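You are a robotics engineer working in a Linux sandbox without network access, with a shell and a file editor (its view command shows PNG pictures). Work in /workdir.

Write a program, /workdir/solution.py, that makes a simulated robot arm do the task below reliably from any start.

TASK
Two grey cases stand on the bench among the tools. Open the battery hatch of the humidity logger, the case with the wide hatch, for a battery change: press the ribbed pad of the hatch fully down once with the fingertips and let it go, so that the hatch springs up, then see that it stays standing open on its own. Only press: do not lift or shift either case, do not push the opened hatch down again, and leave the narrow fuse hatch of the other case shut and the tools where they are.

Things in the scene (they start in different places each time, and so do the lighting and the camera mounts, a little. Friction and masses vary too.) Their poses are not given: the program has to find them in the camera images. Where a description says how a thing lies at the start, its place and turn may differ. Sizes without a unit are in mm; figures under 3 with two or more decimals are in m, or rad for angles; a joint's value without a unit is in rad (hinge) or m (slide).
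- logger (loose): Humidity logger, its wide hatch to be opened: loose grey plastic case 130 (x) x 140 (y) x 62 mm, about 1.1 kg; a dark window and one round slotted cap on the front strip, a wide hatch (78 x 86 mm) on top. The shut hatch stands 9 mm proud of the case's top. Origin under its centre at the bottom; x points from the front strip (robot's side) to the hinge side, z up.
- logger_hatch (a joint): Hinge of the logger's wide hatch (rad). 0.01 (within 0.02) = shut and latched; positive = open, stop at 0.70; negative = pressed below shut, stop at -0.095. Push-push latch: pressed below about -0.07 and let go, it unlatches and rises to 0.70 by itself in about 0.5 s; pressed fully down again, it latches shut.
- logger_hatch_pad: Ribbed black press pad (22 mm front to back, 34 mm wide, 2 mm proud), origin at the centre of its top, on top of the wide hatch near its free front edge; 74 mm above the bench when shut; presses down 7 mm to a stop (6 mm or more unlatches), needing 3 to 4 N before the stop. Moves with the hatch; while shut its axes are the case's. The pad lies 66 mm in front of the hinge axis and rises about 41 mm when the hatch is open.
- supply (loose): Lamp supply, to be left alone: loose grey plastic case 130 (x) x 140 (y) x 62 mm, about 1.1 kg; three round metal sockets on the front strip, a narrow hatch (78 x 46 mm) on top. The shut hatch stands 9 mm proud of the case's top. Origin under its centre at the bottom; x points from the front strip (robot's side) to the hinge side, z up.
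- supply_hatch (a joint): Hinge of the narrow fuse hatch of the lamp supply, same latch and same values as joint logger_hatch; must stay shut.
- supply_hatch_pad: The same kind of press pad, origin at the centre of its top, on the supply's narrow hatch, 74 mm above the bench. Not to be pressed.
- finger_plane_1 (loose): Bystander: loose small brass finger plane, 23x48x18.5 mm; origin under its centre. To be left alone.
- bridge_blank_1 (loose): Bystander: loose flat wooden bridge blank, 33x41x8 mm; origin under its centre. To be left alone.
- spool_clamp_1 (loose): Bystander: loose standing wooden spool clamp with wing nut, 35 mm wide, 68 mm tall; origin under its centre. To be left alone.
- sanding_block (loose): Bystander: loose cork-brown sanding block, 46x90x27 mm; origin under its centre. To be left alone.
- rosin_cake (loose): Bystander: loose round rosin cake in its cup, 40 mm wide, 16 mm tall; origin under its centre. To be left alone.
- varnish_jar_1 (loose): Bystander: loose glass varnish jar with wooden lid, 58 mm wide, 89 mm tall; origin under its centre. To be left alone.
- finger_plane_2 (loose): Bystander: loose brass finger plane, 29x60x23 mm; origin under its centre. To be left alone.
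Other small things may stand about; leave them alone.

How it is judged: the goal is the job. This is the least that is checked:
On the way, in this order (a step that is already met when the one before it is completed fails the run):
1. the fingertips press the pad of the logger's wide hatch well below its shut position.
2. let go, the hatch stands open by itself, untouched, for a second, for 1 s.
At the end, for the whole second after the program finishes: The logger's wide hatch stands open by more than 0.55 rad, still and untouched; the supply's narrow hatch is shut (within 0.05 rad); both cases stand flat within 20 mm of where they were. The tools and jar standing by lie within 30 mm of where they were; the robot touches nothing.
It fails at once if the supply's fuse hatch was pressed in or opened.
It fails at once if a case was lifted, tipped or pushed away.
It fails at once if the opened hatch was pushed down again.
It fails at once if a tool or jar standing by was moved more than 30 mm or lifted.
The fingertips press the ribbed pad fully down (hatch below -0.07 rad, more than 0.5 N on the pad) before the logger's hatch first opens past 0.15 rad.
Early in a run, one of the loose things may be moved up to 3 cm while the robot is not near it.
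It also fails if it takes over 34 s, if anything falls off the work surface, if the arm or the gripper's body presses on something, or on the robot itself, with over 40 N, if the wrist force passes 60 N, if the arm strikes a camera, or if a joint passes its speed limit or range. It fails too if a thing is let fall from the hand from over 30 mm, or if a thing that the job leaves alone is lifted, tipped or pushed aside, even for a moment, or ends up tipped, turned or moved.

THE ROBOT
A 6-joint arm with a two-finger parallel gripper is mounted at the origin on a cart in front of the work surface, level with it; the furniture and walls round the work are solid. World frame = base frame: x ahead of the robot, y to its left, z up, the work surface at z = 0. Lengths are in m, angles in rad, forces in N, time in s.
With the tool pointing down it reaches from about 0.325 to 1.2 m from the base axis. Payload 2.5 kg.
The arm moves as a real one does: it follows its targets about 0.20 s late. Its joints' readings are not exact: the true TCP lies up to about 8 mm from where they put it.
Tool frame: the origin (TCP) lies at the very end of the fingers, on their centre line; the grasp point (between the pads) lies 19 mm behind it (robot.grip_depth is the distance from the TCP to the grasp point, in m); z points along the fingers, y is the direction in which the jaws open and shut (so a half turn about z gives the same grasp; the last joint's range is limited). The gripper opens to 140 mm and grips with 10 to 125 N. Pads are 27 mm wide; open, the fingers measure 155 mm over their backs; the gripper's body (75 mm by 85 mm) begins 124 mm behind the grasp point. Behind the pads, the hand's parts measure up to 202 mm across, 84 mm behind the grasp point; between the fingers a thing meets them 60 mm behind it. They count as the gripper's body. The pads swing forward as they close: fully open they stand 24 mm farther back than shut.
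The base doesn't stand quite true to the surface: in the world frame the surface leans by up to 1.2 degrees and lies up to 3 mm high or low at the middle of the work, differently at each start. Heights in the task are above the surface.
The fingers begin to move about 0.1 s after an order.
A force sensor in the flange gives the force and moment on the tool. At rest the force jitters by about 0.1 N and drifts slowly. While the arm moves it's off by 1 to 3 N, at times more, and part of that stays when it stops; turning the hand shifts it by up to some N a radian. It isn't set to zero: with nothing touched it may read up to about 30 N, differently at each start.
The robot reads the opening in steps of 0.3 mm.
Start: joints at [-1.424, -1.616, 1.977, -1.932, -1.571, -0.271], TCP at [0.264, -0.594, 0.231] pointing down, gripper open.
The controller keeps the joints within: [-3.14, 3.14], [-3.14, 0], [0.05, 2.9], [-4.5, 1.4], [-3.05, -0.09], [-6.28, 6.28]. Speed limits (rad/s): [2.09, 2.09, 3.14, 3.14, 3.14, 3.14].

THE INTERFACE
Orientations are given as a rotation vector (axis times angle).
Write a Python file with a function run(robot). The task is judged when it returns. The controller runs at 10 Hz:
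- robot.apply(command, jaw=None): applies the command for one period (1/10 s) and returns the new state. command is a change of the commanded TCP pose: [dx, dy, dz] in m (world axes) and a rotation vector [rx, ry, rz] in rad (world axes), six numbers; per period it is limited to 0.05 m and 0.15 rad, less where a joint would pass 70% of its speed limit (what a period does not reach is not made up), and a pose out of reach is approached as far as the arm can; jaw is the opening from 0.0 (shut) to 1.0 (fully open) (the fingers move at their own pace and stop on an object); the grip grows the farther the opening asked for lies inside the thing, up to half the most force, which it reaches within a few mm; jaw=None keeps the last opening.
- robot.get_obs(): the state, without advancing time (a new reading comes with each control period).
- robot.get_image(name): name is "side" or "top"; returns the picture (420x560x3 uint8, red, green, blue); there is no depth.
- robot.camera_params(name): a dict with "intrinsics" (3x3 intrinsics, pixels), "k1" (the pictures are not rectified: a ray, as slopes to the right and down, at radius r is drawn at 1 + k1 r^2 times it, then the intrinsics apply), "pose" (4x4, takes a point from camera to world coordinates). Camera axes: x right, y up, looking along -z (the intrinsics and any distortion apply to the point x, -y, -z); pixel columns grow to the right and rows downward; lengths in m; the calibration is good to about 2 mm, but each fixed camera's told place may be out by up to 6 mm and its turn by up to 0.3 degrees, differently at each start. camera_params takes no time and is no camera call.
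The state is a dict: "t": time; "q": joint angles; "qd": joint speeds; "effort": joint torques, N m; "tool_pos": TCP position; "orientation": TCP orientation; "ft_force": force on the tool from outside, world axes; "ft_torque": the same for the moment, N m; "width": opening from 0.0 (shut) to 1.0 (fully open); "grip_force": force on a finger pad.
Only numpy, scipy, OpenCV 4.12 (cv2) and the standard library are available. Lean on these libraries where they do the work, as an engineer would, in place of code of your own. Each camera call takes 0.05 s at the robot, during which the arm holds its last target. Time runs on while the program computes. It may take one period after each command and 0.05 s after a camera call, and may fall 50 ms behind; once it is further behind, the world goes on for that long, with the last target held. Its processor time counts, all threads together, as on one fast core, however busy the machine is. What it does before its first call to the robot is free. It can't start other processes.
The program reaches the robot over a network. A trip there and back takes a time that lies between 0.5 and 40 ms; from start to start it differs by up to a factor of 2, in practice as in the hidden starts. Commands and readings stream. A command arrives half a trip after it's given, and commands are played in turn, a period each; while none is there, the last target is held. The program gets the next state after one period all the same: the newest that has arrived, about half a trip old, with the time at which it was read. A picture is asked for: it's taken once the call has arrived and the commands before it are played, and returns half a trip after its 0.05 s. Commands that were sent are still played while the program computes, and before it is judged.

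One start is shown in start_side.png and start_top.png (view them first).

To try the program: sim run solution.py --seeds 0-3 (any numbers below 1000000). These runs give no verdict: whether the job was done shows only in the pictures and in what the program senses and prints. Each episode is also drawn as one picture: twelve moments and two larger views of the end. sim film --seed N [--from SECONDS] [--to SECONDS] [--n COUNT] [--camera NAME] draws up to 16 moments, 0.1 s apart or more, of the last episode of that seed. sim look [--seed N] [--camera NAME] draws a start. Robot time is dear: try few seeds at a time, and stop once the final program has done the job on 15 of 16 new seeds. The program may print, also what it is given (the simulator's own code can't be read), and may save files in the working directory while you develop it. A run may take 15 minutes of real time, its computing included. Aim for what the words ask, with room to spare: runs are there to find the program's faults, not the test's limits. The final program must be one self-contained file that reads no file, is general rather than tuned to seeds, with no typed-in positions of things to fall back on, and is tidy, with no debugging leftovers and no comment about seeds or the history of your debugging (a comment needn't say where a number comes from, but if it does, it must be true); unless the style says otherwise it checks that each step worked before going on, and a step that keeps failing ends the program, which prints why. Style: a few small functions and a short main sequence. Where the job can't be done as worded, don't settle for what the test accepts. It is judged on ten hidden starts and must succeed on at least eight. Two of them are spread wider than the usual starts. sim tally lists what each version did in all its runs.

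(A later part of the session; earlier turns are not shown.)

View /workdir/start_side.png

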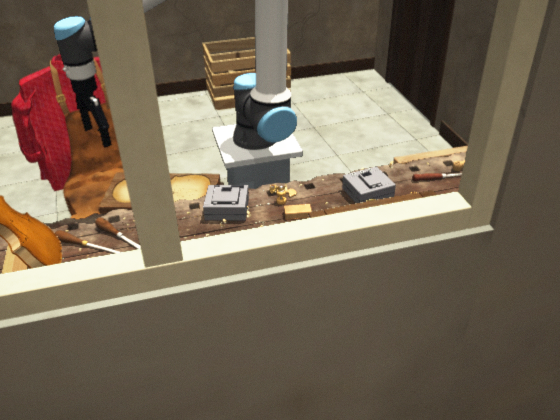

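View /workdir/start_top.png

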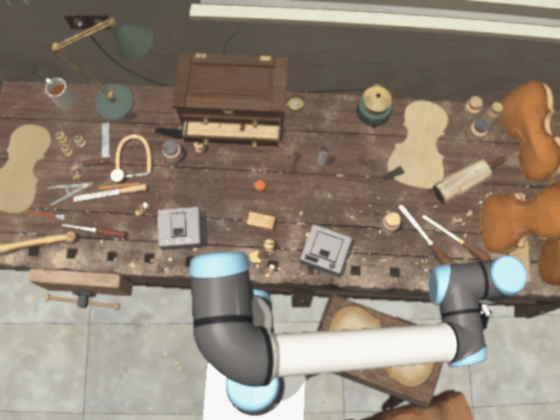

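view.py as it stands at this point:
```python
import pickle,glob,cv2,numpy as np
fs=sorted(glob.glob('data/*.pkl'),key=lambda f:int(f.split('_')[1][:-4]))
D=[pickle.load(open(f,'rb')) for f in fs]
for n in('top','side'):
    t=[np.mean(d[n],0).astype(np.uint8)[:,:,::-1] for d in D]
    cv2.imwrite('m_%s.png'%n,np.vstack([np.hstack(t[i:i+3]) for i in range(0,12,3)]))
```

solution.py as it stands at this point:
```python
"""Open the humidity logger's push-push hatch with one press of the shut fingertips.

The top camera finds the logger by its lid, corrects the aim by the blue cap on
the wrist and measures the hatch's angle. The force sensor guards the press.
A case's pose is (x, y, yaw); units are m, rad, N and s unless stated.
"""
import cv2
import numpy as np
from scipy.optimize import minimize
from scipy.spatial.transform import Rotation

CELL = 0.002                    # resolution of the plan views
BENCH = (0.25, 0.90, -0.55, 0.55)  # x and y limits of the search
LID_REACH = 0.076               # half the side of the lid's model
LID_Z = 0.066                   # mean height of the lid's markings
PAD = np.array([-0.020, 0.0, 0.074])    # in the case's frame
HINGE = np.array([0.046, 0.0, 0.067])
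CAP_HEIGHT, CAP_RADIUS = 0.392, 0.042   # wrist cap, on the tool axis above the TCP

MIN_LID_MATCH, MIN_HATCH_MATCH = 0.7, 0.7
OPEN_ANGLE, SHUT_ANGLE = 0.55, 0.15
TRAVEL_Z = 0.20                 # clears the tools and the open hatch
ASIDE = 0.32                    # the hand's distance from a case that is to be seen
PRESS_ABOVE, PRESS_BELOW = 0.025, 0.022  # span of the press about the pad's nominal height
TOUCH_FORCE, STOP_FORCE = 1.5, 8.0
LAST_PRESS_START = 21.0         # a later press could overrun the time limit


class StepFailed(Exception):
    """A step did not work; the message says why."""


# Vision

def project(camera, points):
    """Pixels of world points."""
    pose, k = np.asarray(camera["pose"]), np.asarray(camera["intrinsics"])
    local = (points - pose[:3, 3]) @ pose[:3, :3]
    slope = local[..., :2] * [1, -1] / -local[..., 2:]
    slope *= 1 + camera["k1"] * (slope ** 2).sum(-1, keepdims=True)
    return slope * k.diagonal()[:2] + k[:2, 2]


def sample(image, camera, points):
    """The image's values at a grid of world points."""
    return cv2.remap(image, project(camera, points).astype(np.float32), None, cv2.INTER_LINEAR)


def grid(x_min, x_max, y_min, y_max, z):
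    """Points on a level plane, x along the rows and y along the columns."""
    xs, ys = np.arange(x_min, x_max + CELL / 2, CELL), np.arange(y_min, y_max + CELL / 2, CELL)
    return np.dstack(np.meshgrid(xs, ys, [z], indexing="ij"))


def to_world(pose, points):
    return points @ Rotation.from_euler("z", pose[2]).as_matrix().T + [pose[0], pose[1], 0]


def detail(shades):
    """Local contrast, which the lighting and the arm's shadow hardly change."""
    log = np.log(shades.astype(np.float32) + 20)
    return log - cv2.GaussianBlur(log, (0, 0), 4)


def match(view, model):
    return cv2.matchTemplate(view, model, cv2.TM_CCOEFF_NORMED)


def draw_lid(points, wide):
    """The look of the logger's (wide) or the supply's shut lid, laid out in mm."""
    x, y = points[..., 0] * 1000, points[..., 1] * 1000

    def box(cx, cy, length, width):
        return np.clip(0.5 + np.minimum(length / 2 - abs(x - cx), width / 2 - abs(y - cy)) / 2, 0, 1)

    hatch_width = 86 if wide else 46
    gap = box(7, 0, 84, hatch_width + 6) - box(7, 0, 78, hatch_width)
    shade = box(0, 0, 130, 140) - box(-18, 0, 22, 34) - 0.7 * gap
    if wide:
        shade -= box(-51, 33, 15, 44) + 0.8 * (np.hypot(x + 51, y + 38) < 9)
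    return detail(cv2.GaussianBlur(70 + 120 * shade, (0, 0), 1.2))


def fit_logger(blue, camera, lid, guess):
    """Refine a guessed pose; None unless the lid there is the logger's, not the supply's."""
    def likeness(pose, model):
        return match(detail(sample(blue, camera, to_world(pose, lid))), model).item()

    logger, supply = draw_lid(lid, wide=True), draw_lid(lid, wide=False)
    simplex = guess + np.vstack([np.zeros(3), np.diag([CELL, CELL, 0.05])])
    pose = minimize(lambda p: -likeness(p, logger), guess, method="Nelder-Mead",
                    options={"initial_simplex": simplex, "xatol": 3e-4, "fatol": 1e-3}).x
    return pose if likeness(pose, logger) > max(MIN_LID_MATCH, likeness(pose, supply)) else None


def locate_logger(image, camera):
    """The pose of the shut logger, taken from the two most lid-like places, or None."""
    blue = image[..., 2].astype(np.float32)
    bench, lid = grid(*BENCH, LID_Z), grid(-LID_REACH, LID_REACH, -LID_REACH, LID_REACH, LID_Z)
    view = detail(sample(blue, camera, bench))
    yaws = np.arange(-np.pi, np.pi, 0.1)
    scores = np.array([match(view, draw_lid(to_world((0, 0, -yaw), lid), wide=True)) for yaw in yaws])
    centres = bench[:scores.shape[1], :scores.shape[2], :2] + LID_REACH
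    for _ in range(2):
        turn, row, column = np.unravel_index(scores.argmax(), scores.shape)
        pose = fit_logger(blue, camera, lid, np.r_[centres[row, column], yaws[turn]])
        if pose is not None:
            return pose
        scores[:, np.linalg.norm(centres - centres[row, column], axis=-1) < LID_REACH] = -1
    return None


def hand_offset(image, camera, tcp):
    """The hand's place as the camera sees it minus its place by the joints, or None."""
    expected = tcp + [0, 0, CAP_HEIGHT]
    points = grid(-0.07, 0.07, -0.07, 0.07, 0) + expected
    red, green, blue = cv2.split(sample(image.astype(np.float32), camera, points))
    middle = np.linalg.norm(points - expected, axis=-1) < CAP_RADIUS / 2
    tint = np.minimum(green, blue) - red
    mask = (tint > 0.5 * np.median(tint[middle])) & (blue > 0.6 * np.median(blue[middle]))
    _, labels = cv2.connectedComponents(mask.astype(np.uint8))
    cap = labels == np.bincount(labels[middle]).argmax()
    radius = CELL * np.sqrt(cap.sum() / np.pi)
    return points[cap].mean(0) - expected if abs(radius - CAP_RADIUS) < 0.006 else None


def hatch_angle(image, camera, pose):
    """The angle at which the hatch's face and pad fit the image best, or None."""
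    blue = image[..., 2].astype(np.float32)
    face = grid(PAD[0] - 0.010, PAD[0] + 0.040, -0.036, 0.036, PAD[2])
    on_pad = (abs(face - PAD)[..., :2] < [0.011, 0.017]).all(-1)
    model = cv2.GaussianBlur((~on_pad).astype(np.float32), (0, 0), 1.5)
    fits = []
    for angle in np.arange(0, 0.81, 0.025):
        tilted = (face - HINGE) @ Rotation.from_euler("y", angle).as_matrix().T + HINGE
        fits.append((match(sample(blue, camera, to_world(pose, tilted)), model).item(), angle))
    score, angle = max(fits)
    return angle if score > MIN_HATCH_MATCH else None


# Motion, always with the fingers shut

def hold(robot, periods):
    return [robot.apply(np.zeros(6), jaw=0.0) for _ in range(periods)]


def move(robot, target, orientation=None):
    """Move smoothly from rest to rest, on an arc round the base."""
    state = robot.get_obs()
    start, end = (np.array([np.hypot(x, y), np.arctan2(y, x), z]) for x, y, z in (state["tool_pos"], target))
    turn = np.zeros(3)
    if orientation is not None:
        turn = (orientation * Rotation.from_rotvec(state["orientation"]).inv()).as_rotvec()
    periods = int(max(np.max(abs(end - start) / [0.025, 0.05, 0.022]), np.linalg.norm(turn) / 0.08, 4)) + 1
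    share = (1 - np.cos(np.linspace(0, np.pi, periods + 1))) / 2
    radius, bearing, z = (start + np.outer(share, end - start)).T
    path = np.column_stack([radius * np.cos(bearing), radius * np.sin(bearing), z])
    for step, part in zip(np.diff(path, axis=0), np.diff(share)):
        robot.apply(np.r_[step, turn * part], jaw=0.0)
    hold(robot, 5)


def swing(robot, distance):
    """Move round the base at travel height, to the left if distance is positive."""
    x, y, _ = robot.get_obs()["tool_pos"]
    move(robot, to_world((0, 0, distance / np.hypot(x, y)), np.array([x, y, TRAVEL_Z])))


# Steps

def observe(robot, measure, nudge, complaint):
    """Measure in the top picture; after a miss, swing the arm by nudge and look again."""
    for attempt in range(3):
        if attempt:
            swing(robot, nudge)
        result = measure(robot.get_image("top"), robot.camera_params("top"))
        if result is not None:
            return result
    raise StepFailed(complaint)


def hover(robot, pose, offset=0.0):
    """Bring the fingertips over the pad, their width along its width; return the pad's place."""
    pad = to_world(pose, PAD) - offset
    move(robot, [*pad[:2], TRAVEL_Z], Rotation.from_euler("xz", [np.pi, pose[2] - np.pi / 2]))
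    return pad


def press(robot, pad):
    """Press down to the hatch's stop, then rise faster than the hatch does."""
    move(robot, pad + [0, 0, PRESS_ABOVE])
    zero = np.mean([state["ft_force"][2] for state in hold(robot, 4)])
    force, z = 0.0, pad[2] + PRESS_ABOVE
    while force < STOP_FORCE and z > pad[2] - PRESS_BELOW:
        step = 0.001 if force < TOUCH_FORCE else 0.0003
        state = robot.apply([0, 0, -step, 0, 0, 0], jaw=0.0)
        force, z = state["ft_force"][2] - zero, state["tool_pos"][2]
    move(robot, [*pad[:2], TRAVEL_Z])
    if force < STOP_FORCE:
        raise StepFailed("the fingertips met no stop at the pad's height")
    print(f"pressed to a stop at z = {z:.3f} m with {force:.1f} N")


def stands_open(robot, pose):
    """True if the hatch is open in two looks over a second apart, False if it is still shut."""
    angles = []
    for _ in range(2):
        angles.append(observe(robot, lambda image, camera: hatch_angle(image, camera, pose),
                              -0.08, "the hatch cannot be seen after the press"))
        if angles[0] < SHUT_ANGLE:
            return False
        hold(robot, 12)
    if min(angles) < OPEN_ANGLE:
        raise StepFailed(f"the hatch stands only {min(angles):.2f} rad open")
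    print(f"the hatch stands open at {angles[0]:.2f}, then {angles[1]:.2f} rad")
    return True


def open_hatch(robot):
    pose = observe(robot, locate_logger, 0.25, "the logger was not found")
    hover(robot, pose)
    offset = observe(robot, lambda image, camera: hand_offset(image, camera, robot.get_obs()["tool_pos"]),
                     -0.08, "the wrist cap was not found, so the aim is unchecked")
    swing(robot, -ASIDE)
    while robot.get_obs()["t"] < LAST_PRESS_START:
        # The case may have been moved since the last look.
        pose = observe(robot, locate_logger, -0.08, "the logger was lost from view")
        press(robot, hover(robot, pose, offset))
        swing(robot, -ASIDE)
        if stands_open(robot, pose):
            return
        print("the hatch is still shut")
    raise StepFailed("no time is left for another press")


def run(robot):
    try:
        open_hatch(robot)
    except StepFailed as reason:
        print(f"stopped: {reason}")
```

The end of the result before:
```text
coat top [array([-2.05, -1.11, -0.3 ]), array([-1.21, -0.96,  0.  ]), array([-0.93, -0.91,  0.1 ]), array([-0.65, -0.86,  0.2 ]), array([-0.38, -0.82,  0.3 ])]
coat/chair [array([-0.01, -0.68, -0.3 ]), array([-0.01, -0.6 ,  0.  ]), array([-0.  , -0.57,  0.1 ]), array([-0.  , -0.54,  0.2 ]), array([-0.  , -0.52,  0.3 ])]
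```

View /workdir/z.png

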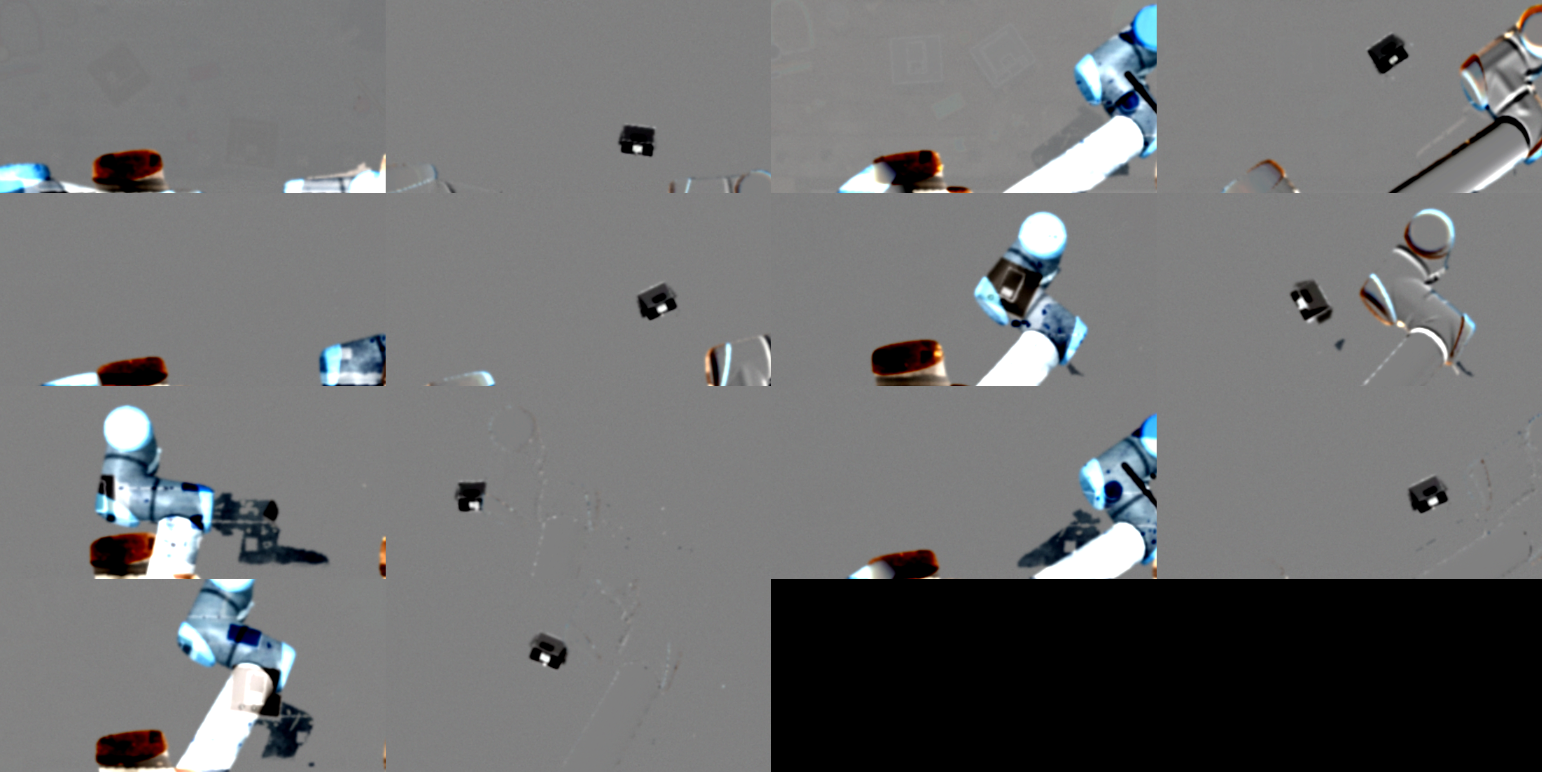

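```bash
cd /workdir; python3 - <<'E'
s=open('solution.py').read()
def rep(a,b):
    global s
    assert s.count(a)==1,a
    s=s.replace(a,b)
a=s.index("CELL =");b=s.index("class StepFailed")
s=s[:a]+'''CELL = 0.002                              # resolution of the plan views
BENCH = (0.25, 0.90, -0.60, 0.60)         # x and y limits of the search
LID_REACH = 0.076                         # half the side of the lid's model
LID_Z = 0.066                             # mean height of the lid's markings
PAD = np.array([-0.020, 0.0, 0.074])      # in the case's frame
HINGE = np.array([0.046, 0.0, 0.067])     # in the case's frame
CAP_HEIGHT, CAP_RADIUS = 0.392, 0.042     # wrist cap, on the tool axis above the TCP
MIN_LID_MATCH, MIN_HATCH_MATCH = 0.7, 0.7
OPEN_ANGLE, SHUT_ANGLE = 0.55, 0.15

TRAVEL_Z = 0.20                           # clears the tools and the open hatch
ASIDE = 0.32                              # the hand's distance from a case that is to be seen
MIN_BEARING = -1.2                        # keeps the hand from the furniture on the right
PRESS_ABOVE, PRESS_BELOW = 0.025, 0.027   # span of the press about the pad's nominal height
TOUCH_FORCE, STOP_FORCE = 1.5, 8.0
FIRST_PRESS_START = 7.0                   # things may still be moved early in a run
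LAST_PRESS_START = 20.0                   # a later press would overrun the time limit


'''+s[b:]
rep('''    move(robot, to_world((0, 0, distance / np.hypot(x, y)), np.array([x, y, TRAVEL_Z])))
''','''    radius = np.hypot(x, y)
    bearing = max(np.arctan2(y, x) + distance / radius, MIN_BEARING)
    move(robot, [radius * np.cos(bearing), radius * np.sin(bearing), TRAVEL_Z])
''')
a=s.index("    angles = []");b=s.index("def run(")
s=s[:a]+'''    def look():
        return observe(robot, lambda image, camera: hatch_angle(image, camera, pose),
                       -0.08, "the hatch cannot be seen after the press")

    first = look()
    if first < SHUT_ANGLE:
        return False
    hold(robot, 12)
    second = look()
    if min(first, second) < OPEN_ANGLE:
        raise StepFailed(f"the hatch does not stay fully open: {first:.2f}, then {second:.2f} rad")
    print(f"the hatch stands open at {first:.2f}, then {second:.2f} rad")
    return True


def open_hatch(robot):
    hover(robot, observe(robot, locate_logger, 0.25, "the logger was not found"))
    offset = observe(robot, lambda image, camera: hand_offset(image, camera, robot.get_obs()["tool_pos"]),
                     -0.08, "the wrist cap was not found, so the aim is unchecked")
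    swing(robot, -ASIDE)
    while robot.get_obs()["t"] < FIRST_PRESS_START:
        hold(robot, 1)
    while robot.get_obs()["t"] < LAST_PRESS_START:
        pose = observe(robot, locate_logger, -0.08, "the logger was lost from view")
        press(robot, hover(robot, pose, offset))
        swing(robot, -ASIDE)
        if stands_open(robot, pose):
            return
        print("the hatch is still shut")
    raise StepFailed("no time is left for another press")


'''+s[b:]
open('solution.py','w').write(s)
open('fault.py','w').write(s+'''
_loc,_press,_n=locate_logger,press,[0,0]
def locate_logger(i,c):
    _n[0]+=1
    return None if _n[0]==1 else _loc(i,c)
def press(r,p):
    global STOP_FORCE
    _n[1]+=1; STOP_FORCE=2.0 if _n[1]==1 else 8.0
    _press(r,p)
''')
E
sim run fault.py --seeds 4
```

```text
seed 4: ran (27.97 s, 1.16 s of it while the program computed)
  peaks (forces smoothed over 0.04 s; joint_speed as a share of its limit): {'wrist_N': 10.3, 'joint_speed': 0.36}
  printed:
    pressed to a stop at z = 0.079 m with 2.9 N
    the hatch is still shut
    pressed to a stop at z = 0.072 m with 8.7 N
    the hatch stands open at 0.73, then 0.73 rad
seed 4 drawn, picture: /workdir/pics/film_20_4.png
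1 run
```

```bash
cd /workdir; sim run solution.py --seeds 100-107
```

```text
seed 100: ran (20.32 s, 0.66 s of it while the program computed)
  peaks (forces smoothed over 0.04 s; joint_speed as a share of its limit): {'wrist_N': 9.88, 'joint_speed': 0.36}
  printed:
    pressed to a stop at z = 0.070 m with 8.7 N
    the hatch stands open at 0.73, then 0.73 rad
seed 101: ran (19.57 s, 0.72 s of it while the program computed)
  peaks (forces smoothed over 0.04 s; joint_speed as a share of its limit): {'wrist_N': 13.51, 'joint_speed': 0.35}
  printed:
    pressed to a stop at z = 0.069 m with 10.1 N
    the hatch stands open at 0.70, then 0.70 rad
seed 102: ran (20.17 s, 0.72 s of it while the program computed)
  peaks (forces smoothed over 0.04 s; joint_speed as a share of its limit): {'wrist_N': 10.7, 'joint_speed': 0.36}
  printed:
    pressed to a stop at z = 0.071 m with 9.2 N
    the hatch stands open at 0.70, then 0.70 rad
seed 103: ran (20.64 s, 0.68 s of it while the program computed)
  peaks (forces smoothed over 0.04 s; joint_speed as a share of its limit): {'wrist_N': 11.1, 'joint_speed': 0.35}
  printed:
    pressed to a stop at z = 0.067 m with 8.6 N
    the hatch stands open at 0.70, then 0.70 rad
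seed 104: ran (19.86 s, 0.7 s of it while the program computed)
  peaks (forces smoothed over 0.04 s; joint_speed as a share of its limit): {'wrist_N': 9.41, 'joint_speed': 0.38}
  printed:
    pressed to a stop at z = 0.071 m with 8.2 N
    the hatch stands open at 0.73, then 0.73 rad
seed 105: ran (19.9 s, 0.74 s of it while the program computed)
  peaks (forces smoothed over 0.04 s; joint_speed as a share of its limit): {'wrist_N': 10.33, 'joint_speed': 0.36}
  printed:
    pressed to a stop at z = 0.073 m with 8.4 N
    the hatch stands open at 0.73, then 0.73 rad
seed 106: ran (20.62 s, 0.67 s of it while the program computed)
  peaks (forces smoothed over 0.04 s; joint_speed as a share of its limit): {'wrist_N': 11.39, 'joint_speed': 0.36}
  printed:
    pressed to a stop at z = 0.068 m with 9.2 N
    the hatch stands open at 0.70, then 0.70 rad
seed 107: ran (20.67 s, 0.71 s of it while the program computed)
  peaks (forces smoothed over 0.04 s; joint_speed as a share of its limit): {'wrist_N': 12.4, 'joint_speed': 0.36}
  printed:
    pressed to a stop at z = 0.068 m with 10.0 N
    the hatch stands open at 0.73, then 0.73 rad
seed 100 drawn, picture: /workdir/pics/film_28_100.png
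seed 101 drawn, picture: /workdir/pics/film_28_101.png
seed 102 drawn, picture: /workdir/pics/film_28_102.png
seed 103 drawn, picture: /workdir/pics/film_28_103.png
seed 104 drawn, picture: /workdir/pics/film_28_104.png
seed 105 drawn, picture: /workdir/pics/film_28_105.png
seed 106 drawn, picture: /workdir/pics/film_28_106.png
seed 107 drawn, picture: /workdir/pics/film_28_107.png
8 run
```

```bash
cd /workdir; sim run solution.py --seeds 108-115 | grep -v drawn; for s in $(seq 100 115); do sim film --seed $s --n 4 --camera top; done; ls pics
```

```text
seed 108: ran (19.44 s, 0.68 s of it while the program computed)
  peaks (forces smoothed over 0.04 s; joint_speed as a share of its limit): {'wrist_N': 10.42, 'joint_speed': 0.36}
  printed:
    pressed to a stop at z = 0.076 m with 9.5 N
    the hatch stands open at 0.73, then 0.73 rad
seed 109: ran (19.39 s, 0.73 s of it while the program computed)
  peaks (forces smoothed over 0.04 s; joint_speed as a share of its limit): {'wrist_N': 11.94, 'joint_speed': 0.36}
  printed:
    pressed to a stop at z = 0.076 m with 9.6 N
    the hatch stands open at 0.73, then 0.73 rad
seed 110: ran (20.58 s, 0.72 s of it while the program computed)
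  peaks (forces smoothed over 0.04 s; joint_speed as a share of its limit): {'wrist_N': 11.02, 'joint_speed': 0.38}
  printed:
    pressed to a stop at z = 0.069 m with 9.9 N
    the hatch stands open at 0.70, then 0.70 rad
seed 111: ran (20.48 s, 0.72 s of it while the program computed)
  peaks (forces smoothed over 0.04 s; joint_speed as a share of its limit): {'wrist_N': 12.95, 'joint_speed': 0.35}
  printed:
    pressed to a stop at z = 0.070 m with 10.3 N
    the hatch stands open at 0.73, then 0.73 rad
seed 112: ran (20.86 s, 0.7 s of it while the program computed)
  peaks (forces smoothed over 0.04 s; joint_speed as a share of its limit): {'wrist_N': 11.02, 'joint_speed': 0.36}
  printed:
    pressed to a stop at z = 0.064 m with 10.1 N
    the hatch stands open at 0.70, then 0.70 rad
seed 113: ran (19.96 s, 0.7 s of it while the program computed)
  peaks (forces smoothed over 0.04 s; joint_speed as a share of its limit): {'wrist_N': 11.55, 'joint_speed': 0.36}
  printed:
    pressed to a stop at z = 0.075 m with 10.1 N
    the hatch stands open at 0.73, then 0.73 rad
seed 114: ran (20.41 s, 0.75 s of it while the program computed)
  peaks (forces smoothed over 0.04 s; joint_speed as a share of its limit): {'wrist_N': 11.81, 'joint_speed': 0.35}
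  printed:
    pressed to a stop at z = 0.070 m with 9.5 N
    the hatch stands open at 0.73, then 0.73 rad
seed 115: ran (20.17 s, 0.72 s of it while the program computed)
  peaks (forces smoothed over 0.04 s; joint_speed as a share of its limit): {'wrist_N': 9.55, 'joint_speed': 0.35}
  printed:
    pressed to a stop at z = 0.071 m with 8.4 N
    the hatch stands open at 0.73, then 0.73 rad
8 run
picture: /workdir/pics/part_0_100.png
picture: /workdir/pics/part_1_101.png
picture: /workdir/pics/part_2_102.png
picture: /workdir/pics/part_3_103.png
picture: /workdir/pics/part_4_104.png
picture: /workdir/pics/part_5_105.png
picture: /workdir/pics/part_6_106.png
picture: /workdir/pics/part_7_107.png
picture: /workdir/pics/part_8_108.png
picture: /workdir/pics/part_9_109.png
picture: /workdir/pics/part_10_110.png
picture: /workdir/pics/part_11_111.png
picture: /workdir/pics/part_12_112.png
picture: /workdir/pics/part_13_113.png
picture: /workdir/pics/part_14_114.png
picture: /workdir/pics/part_15_115.png
film_15_0.png
film_15_1.png
film_15_2.png
film_19_1.png
film_19_11.png
film_19_5.png
film_19_9.png
film_20_4.png
film_28_100.png
film_28_101.png
film_28_102.png
film_28_103.png
film_28_104.png
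film_28_105.png
film_28_106.png
film_28_107.png
film_36_108.png
film_36_109.png
film_36_110.png
film_36_111.png
film_36_112.png
film_36_113.png
film_36_114.png
film_36_115.png
look_1.png
part_0_100.png
part_10_110.png
part_11_111.png
part_12_112.png
part_13_113.png
part_14_114.png
part_15_115.png
part_1_101.png
part_2_102.png
part_3_103.png
part_4_104.png
part_5_105.png
part_6_106.png
part_7_107.png
part_8_108.png
part_9_109.png
```

View /workdir/pics/part_0_100.png

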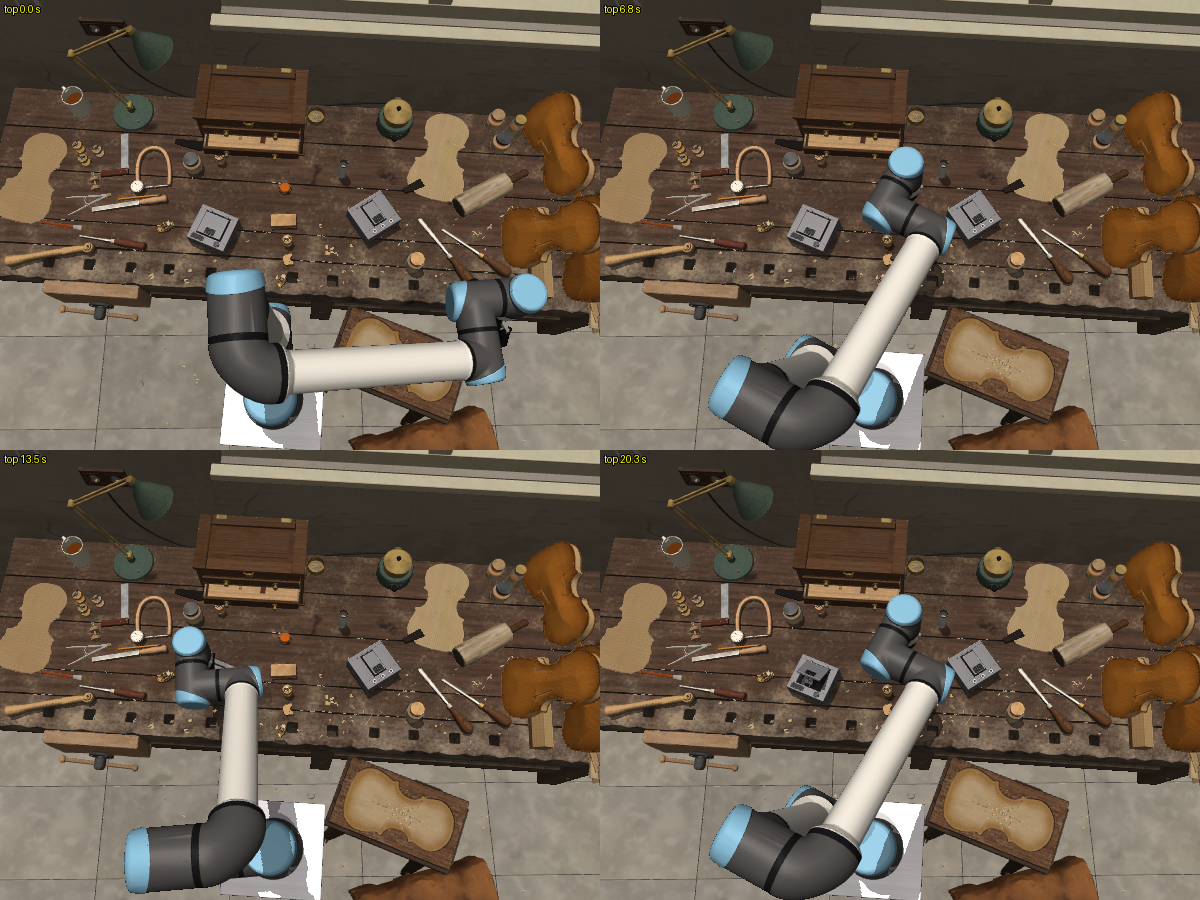

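```bash
cd /workdir; python3 - <<'E'
import cv2,numpy as np
T=[]
for i in range(16):
    im=cv2.imread(f'pics/part_{i}_{100+i}.png');a=im[150:300,110:470].astype(int);e=im[600:750,710:1070].astype(int)
    t=cv2.resize(np.hstack([e,np.clip(128+2*(e-a),0,255)]).astype(np.uint8),None,fx=1.35,fy=1.35)
    cv2.putText(t,str(100+i),(2,16),0,.6,(0,255,255),2);T.append(t)
cv2.imwrite('z.png',np.vstack([np.hstack(T[i:i+2]) for i in range(0,16,2)]))
E
sim tally; cat solution.py
```

View /workdir/z.png

```text
version 1, grab.py: 2 runs, on seeds 0-1; peak wrist force 0 N, highest fall 0 mm, largest shift of a thing to be left alone 0 mm
version 2, grab.py: 10 runs, on seeds 2-11; peak wrist force 0 N, highest fall 0 mm, largest shift of a thing to be left alone 0 mm
version 3, dev.py: 3 runs, on seeds 0-2; peak wrist force 34 N, highest fall 0 mm, largest shift of a thing to be left alone 0 mm
version 4, dev.py: 4 runs, on seeds 1,5,9,11; peak wrist force 12 N, highest fall 0 mm, largest shift of a thing to be left alone 0 mm
version 5, fault.py: 1 runs, on seeds 4; peak wrist force 10 N, highest fall 0 mm, largest shift of a thing to be left alone 0 mm
version 6, solution.py as it stands: 16 runs, on seeds 100-115; peak wrist force 14 N, highest fall 0 mm, largest shift of a thing to be left alone 0 mm
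"""Open the humidity logger's push-push hatch with one press of the shut fingertips.

The top camera finds the logger by its lid, corrects the aim by the blue cap on
the wrist and measures the hatch's angle. The force sensor guards the press.
A case's pose is (x, y, yaw); units are m, rad, N and s unless stated.
"""
import cv2
import numpy as np
from scipy.optimize import minimize
from scipy.spatial.transform import Rotation

CELL = 0.002                              # resolution of the plan views
BENCH = (0.25, 0.90, -0.60, 0.60)         # x and y limits of the search
LID_REACH = 0.076                         # half the side of the lid's model
LID_Z = 0.066                             # mean height of the lid's markings
PAD = np.array([-0.020, 0.0, 0.074])      # in the case's frame
HINGE = np.array([0.046, 0.0, 0.067])     # in the case's frame
CAP_HEIGHT, CAP_RADIUS = 0.392, 0.042     # wrist cap, on the tool axis above the TCP
MIN_LID_MATCH, MIN_HATCH_MATCH = 0.7, 0.7
OPEN_ANGLE, SHUT_ANGLE = 0.55, 0.15

TRAVEL_Z = 0.20                           # clears the tools and the open hatch
ASIDE = 0.32                              # the hand's distance from a case that is to be seen
MIN_BEARING = -1.2                        # keeps the hand from the furniture on the right
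PRESS_ABOVE, PRESS_BELOW = 0.025, 0.027   # span of the press about the pad's nominal height
TOUCH_FORCE, STOP_FORCE = 1.5, 8.0
FIRST_PRESS_START = 7.0                   # things may still be moved early in a run
LAST_PRESS_START = 20.0                   # a later press would overrun the time limit


class StepFailed(Exception):
    """A step did not work; the message says why."""


# Vision

def project(camera, points):
    """Pixels of world points."""
    pose, k = np.asarray(camera["pose"]), np.asarray(camera["intrinsics"])
    local = (points - pose[:3, 3]) @ pose[:3, :3]
    slope = local[..., :2] * [1, -1] / -local[..., 2:]
    slope *= 1 + camera["k1"] * (slope ** 2).sum(-1, keepdims=True)
    return slope * k.diagonal()[:2] + k[:2, 2]


def sample(image, camera, points):
    """The image's values at a grid of world points."""
    return cv2.remap(image, project(camera, points).astype(np.float32), None, cv2.INTER_LINEAR)


def grid(x_min, x_max, y_min, y_max, z):
    """Points on a level plane, x along the rows and y along the columns."""
    xs, ys = np.arange(x_min, x_max + CELL / 2, CELL), np.arange(y_min, y_max + CELL / 2, CELL)
    return np.dstack(np.meshgrid(xs, ys, [z], indexing="ij"))


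def to_world(pose, points):
    return points @ Rotation.from_euler("z", pose[2]).as_matrix().T + [pose[0], pose[1], 0]


def detail(shades):
    """Local contrast, which the lighting and the arm's shadow hardly change."""
    log = np.log(shades.astype(np.float32) + 20)
    return log - cv2.GaussianBlur(log, (0, 0), 4)


def match(view, model):
    return cv2.matchTemplate(view, model, cv2.TM_CCOEFF_NORMED)


def draw_lid(points, wide):
    """The look of the logger's (wide) or the supply's shut lid, laid out in mm."""
    x, y = points[..., 0] * 1000, points[..., 1] * 1000

    def box(cx, cy, length, width):
        return np.clip(0.5 + np.minimum(length / 2 - abs(x - cx), width / 2 - abs(y - cy)) / 2, 0, 1)

    hatch_width = 86 if wide else 46
    gap = box(7, 0, 84, hatch_width + 6) - box(7, 0, 78, hatch_width)
    shade = box(0, 0, 130, 140) - box(-18, 0, 22, 34) - 0.7 * gap
    if wide:
        shade -= box(-51, 33, 15, 44) + 0.8 * (np.hypot(x + 51, y + 38) < 9)
    return detail(cv2.GaussianBlur(70 + 120 * shade, (0, 0), 1.2))


def fit_logger(blue, camera, lid, guess):
    """Refine a guessed pose; None unless the lid there is the logger's, not the supply's."""
    def likeness(pose, model):
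        return match(detail(sample(blue, camera, to_world(pose, lid))), model).item()

    logger, supply = draw_lid(lid, wide=True), draw_lid(lid, wide=False)
    simplex = guess + np.vstack([np.zeros(3), np.diag([CELL, CELL, 0.05])])
    pose = minimize(lambda p: -likeness(p, logger), guess, method="Nelder-Mead",
                    options={"initial_simplex": simplex, "xatol": 3e-4, "fatol": 1e-3}).x
    return pose if likeness(pose, logger) > max(MIN_LID_MATCH, likeness(pose, supply)) else None


def locate_logger(image, camera):
    """The pose of the shut logger, taken from the two most lid-like places, or None."""
    blue = image[..., 2].astype(np.float32)
    bench, lid = grid(*BENCH, LID_Z), grid(-LID_REACH, LID_REACH, -LID_REACH, LID_REACH, LID_Z)
    view = detail(sample(blue, camera, bench))
    yaws = np.arange(-np.pi, np.pi, 0.1)
    scores = np.array([match(view, draw_lid(to_world((0, 0, -yaw), lid), wide=True)) for yaw in yaws])
    centres = bench[:scores.shape[1], :scores.shape[2], :2] + LID_REACH
    for _ in range(2):
        turn, row, column = np.unravel_index(scores.argmax(), scores.shape)
        pose = fit_logger(blue, camera, lid, np.r_[centres[row, column], yaws[turn]])
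        if pose is not None:
            return pose
        scores[:, np.linalg.norm(centres - centres[row, column], axis=-1) < LID_REACH] = -1
    return None


def hand_offset(image, camera, tcp):
    """The hand's place as the camera sees it minus its place by the joints, or None."""
    expected = tcp + [0, 0, CAP_HEIGHT]
    points = grid(-0.07, 0.07, -0.07, 0.07, 0) + expected
    red, green, blue = cv2.split(sample(image.astype(np.float32), camera, points))
    middle = np.linalg.norm(points - expected, axis=-1) < CAP_RADIUS / 2
    tint = np.minimum(green, blue) - red
    mask = (tint > 0.5 * np.median(tint[middle])) & (blue > 0.6 * np.median(blue[middle]))
    _, labels = cv2.connectedComponents(mask.astype(np.uint8))
    cap = labels == np.bincount(labels[middle]).argmax()
    radius = CELL * np.sqrt(cap.sum() / np.pi)
    return points[cap].mean(0) - expected if abs(radius - CAP_RADIUS) < 0.006 else None


def hatch_angle(image, camera, pose):
    """The angle at which the hatch's face and pad fit the image best, or None."""
    blue = image[..., 2].astype(np.float32)
    face = grid(PAD[0] - 0.010, PAD[0] + 0.040, -0.036, 0.036, PAD[2])
    on_pad = (abs(face - PAD)[..., :2] < [0.011, 0.017]).all(-1)
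    model = cv2.GaussianBlur((~on_pad).astype(np.float32), (0, 0), 1.5)
    fits = []
    for angle in np.arange(0, 0.81, 0.025):
        tilted = (face - HINGE) @ Rotation.from_euler("y", angle).as_matrix().T + HINGE
        fits.append((match(sample(blue, camera, to_world(pose, tilted)), model).item(), angle))
    score, angle = max(fits)
    return angle if score > MIN_HATCH_MATCH else None


# Motion, always with the fingers shut

def hold(robot, periods):
    return [robot.apply(np.zeros(6), jaw=0.0) for _ in range(periods)]


def move(robot, target, orientation=None):
    """Move smoothly from rest to rest, on an arc round the base."""
    state = robot.get_obs()
    start, end = (np.array([np.hypot(x, y), np.arctan2(y, x), z]) for x, y, z in (state["tool_pos"], target))
    turn = np.zeros(3)
    if orientation is not None:
        turn = (orientation * Rotation.from_rotvec(state["orientation"]).inv()).as_rotvec()
    periods = int(max(np.max(abs(end - start) / [0.025, 0.05, 0.022]), np.linalg.norm(turn) / 0.08, 4)) + 1
    share = (1 - np.cos(np.linspace(0, np.pi, periods + 1))) / 2
    radius, bearing, z = (start + np.outer(share, end - start)).T
    path = np.column_stack([radius * np.cos(bearing), radius * np.sin(bearing), z])
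    for step, part in zip(np.diff(path, axis=0), np.diff(share)):
        robot.apply(np.r_[step, turn * part], jaw=0.0)
    hold(robot, 5)


def swing(robot, distance):
    """Move round the base at travel height, to the left if distance is positive."""
    x, y, _ = robot.get_obs()["tool_pos"]
    radius = np.hypot(x, y)
    bearing = max(np.arctan2(y, x) + distance / radius, MIN_BEARING)
    move(robot, [radius * np.cos(bearing), radius * np.sin(bearing), TRAVEL_Z])


# Steps

def observe(robot, measure, nudge, complaint):
    """Measure in the top picture; after a miss, swing the arm by nudge and look again."""
    for attempt in range(3):
        if attempt:
            swing(robot, nudge)
        result = measure(robot.get_image("top"), robot.camera_params("top"))
        if result is not None:
            return result
    raise StepFailed(complaint)


def hover(robot, pose, offset=0.0):
    """Bring the fingertips over the pad, their width along its width; return the pad's place."""
    pad = to_world(pose, PAD) - offset
    move(robot, [*pad[:2], TRAVEL_Z], Rotation.from_euler("xz", [np.pi, pose[2] - np.pi / 2]))
    return pad


def press(robot, pad):
    """Press down to the hatch's stop, then rise faster than the hatch does."""
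    move(robot, pad + [0, 0, PRESS_ABOVE])
    zero = np.mean([state["ft_force"][2] for state in hold(robot, 4)])
    force, z = 0.0, pad[2] + PRESS_ABOVE
    while force < STOP_FORCE and z > pad[2] - PRESS_BELOW:
        step = 0.001 if force < TOUCH_FORCE else 0.0003
        state = robot.apply([0, 0, -step, 0, 0, 0], jaw=0.0)
        force, z = state["ft_force"][2] - zero, state["tool_pos"][2]
    move(robot, [*pad[:2], TRAVEL_Z])
    if force < STOP_FORCE:
        raise StepFailed("the fingertips met no stop at the pad's height")
    print(f"pressed to a stop at z = {z:.3f} m with {force:.1f} N")


def stands_open(robot, pose):
    """True if the hatch is open in two looks over a second apart, False if it is still shut."""
    def look():
        return observe(robot, lambda image, camera: hatch_angle(image, camera, pose),
                       -0.08, "the hatch cannot be seen after the press")

    first = look()
    if first < SHUT_ANGLE:
        return False
    hold(robot, 12)
    second = look()
    if min(first, second) < OPEN_ANGLE:
        raise StepFailed(f"the hatch does not stay fully open: {first:.2f}, then {second:.2f} rad")
    print(f"the hatch stands open at {first:.2f}, then {second:.2f} rad")
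    return True


def open_hatch(robot):
    hover(robot, observe(robot, locate_logger, 0.25, "the logger was not found"))
    offset = observe(robot, lambda image, camera: hand_offset(image, camera, robot.get_obs()["tool_pos"]),
                     -0.08, "the wrist cap was not found, so the aim is unchecked")
    swing(robot, -ASIDE)
    while robot.get_obs()["t"] < FIRST_PRESS_START:
        hold(robot, 1)
    while robot.get_obs()["t"] < LAST_PRESS_START:
        pose = observe(robot, locate_logger, -0.08, "the logger was lost from view")
        press(robot, hover(robot, pose, offset))
        swing(robot, -ASIDE)
        if stands_open(robot, pose):
            return
        print("the hatch is still shut")
    raise StepFailed("no time is left for another press")


def run(robot):
    try:
        open_hatch(robot)
    except StepFailed as reason:
        print(f"stopped: {reason}")
```

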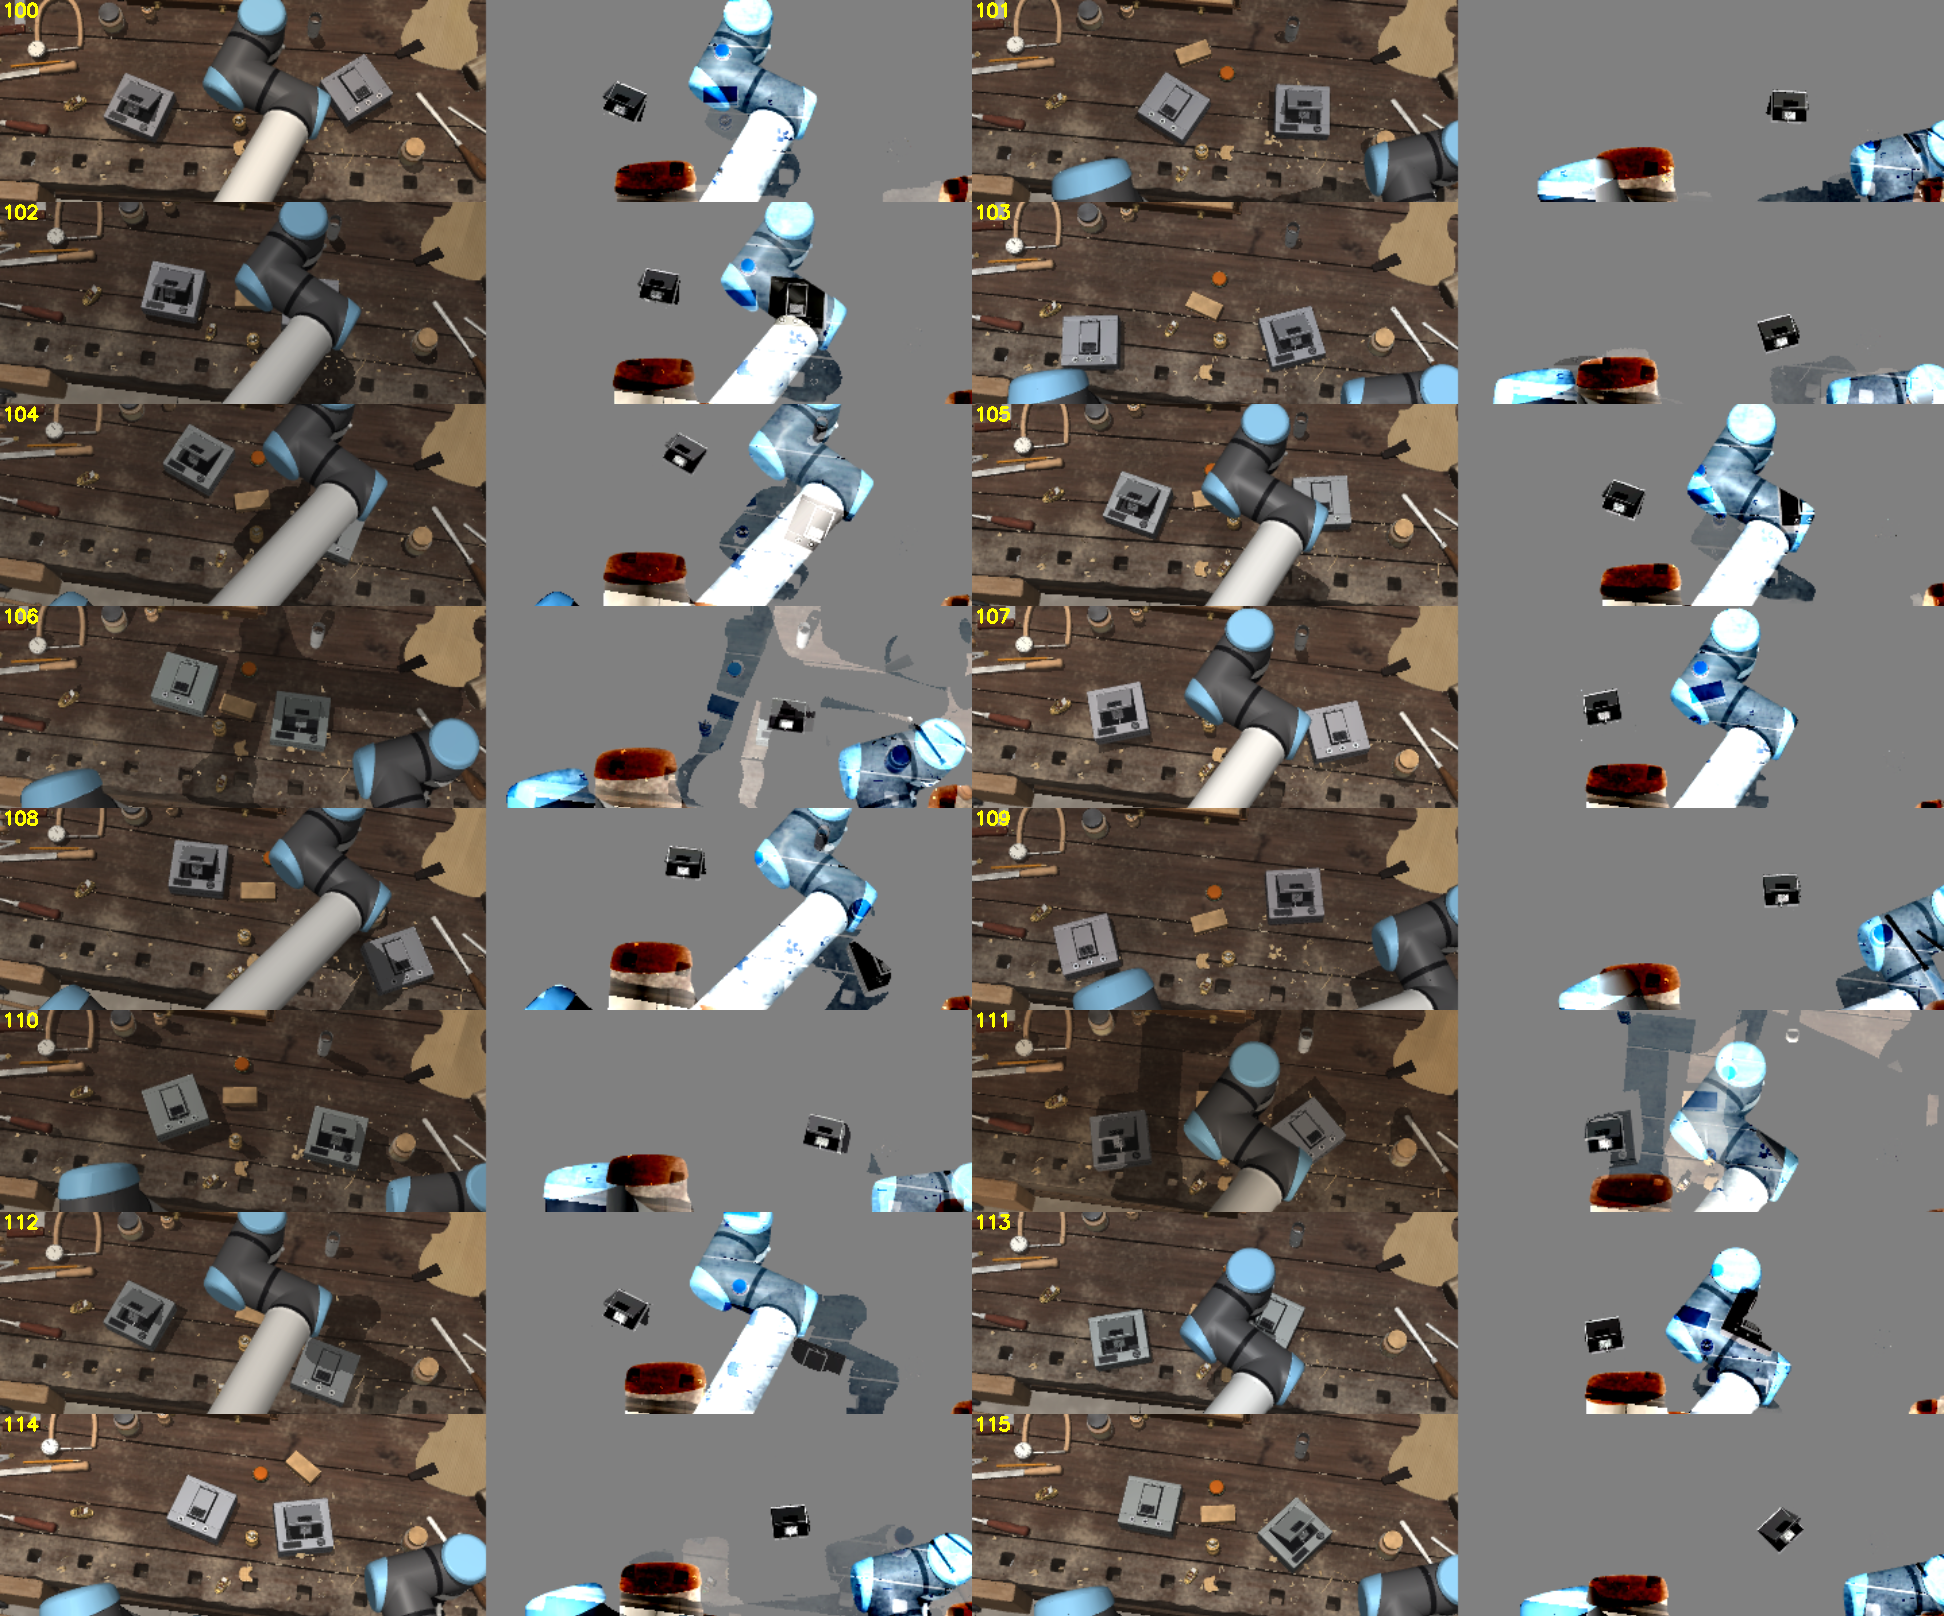

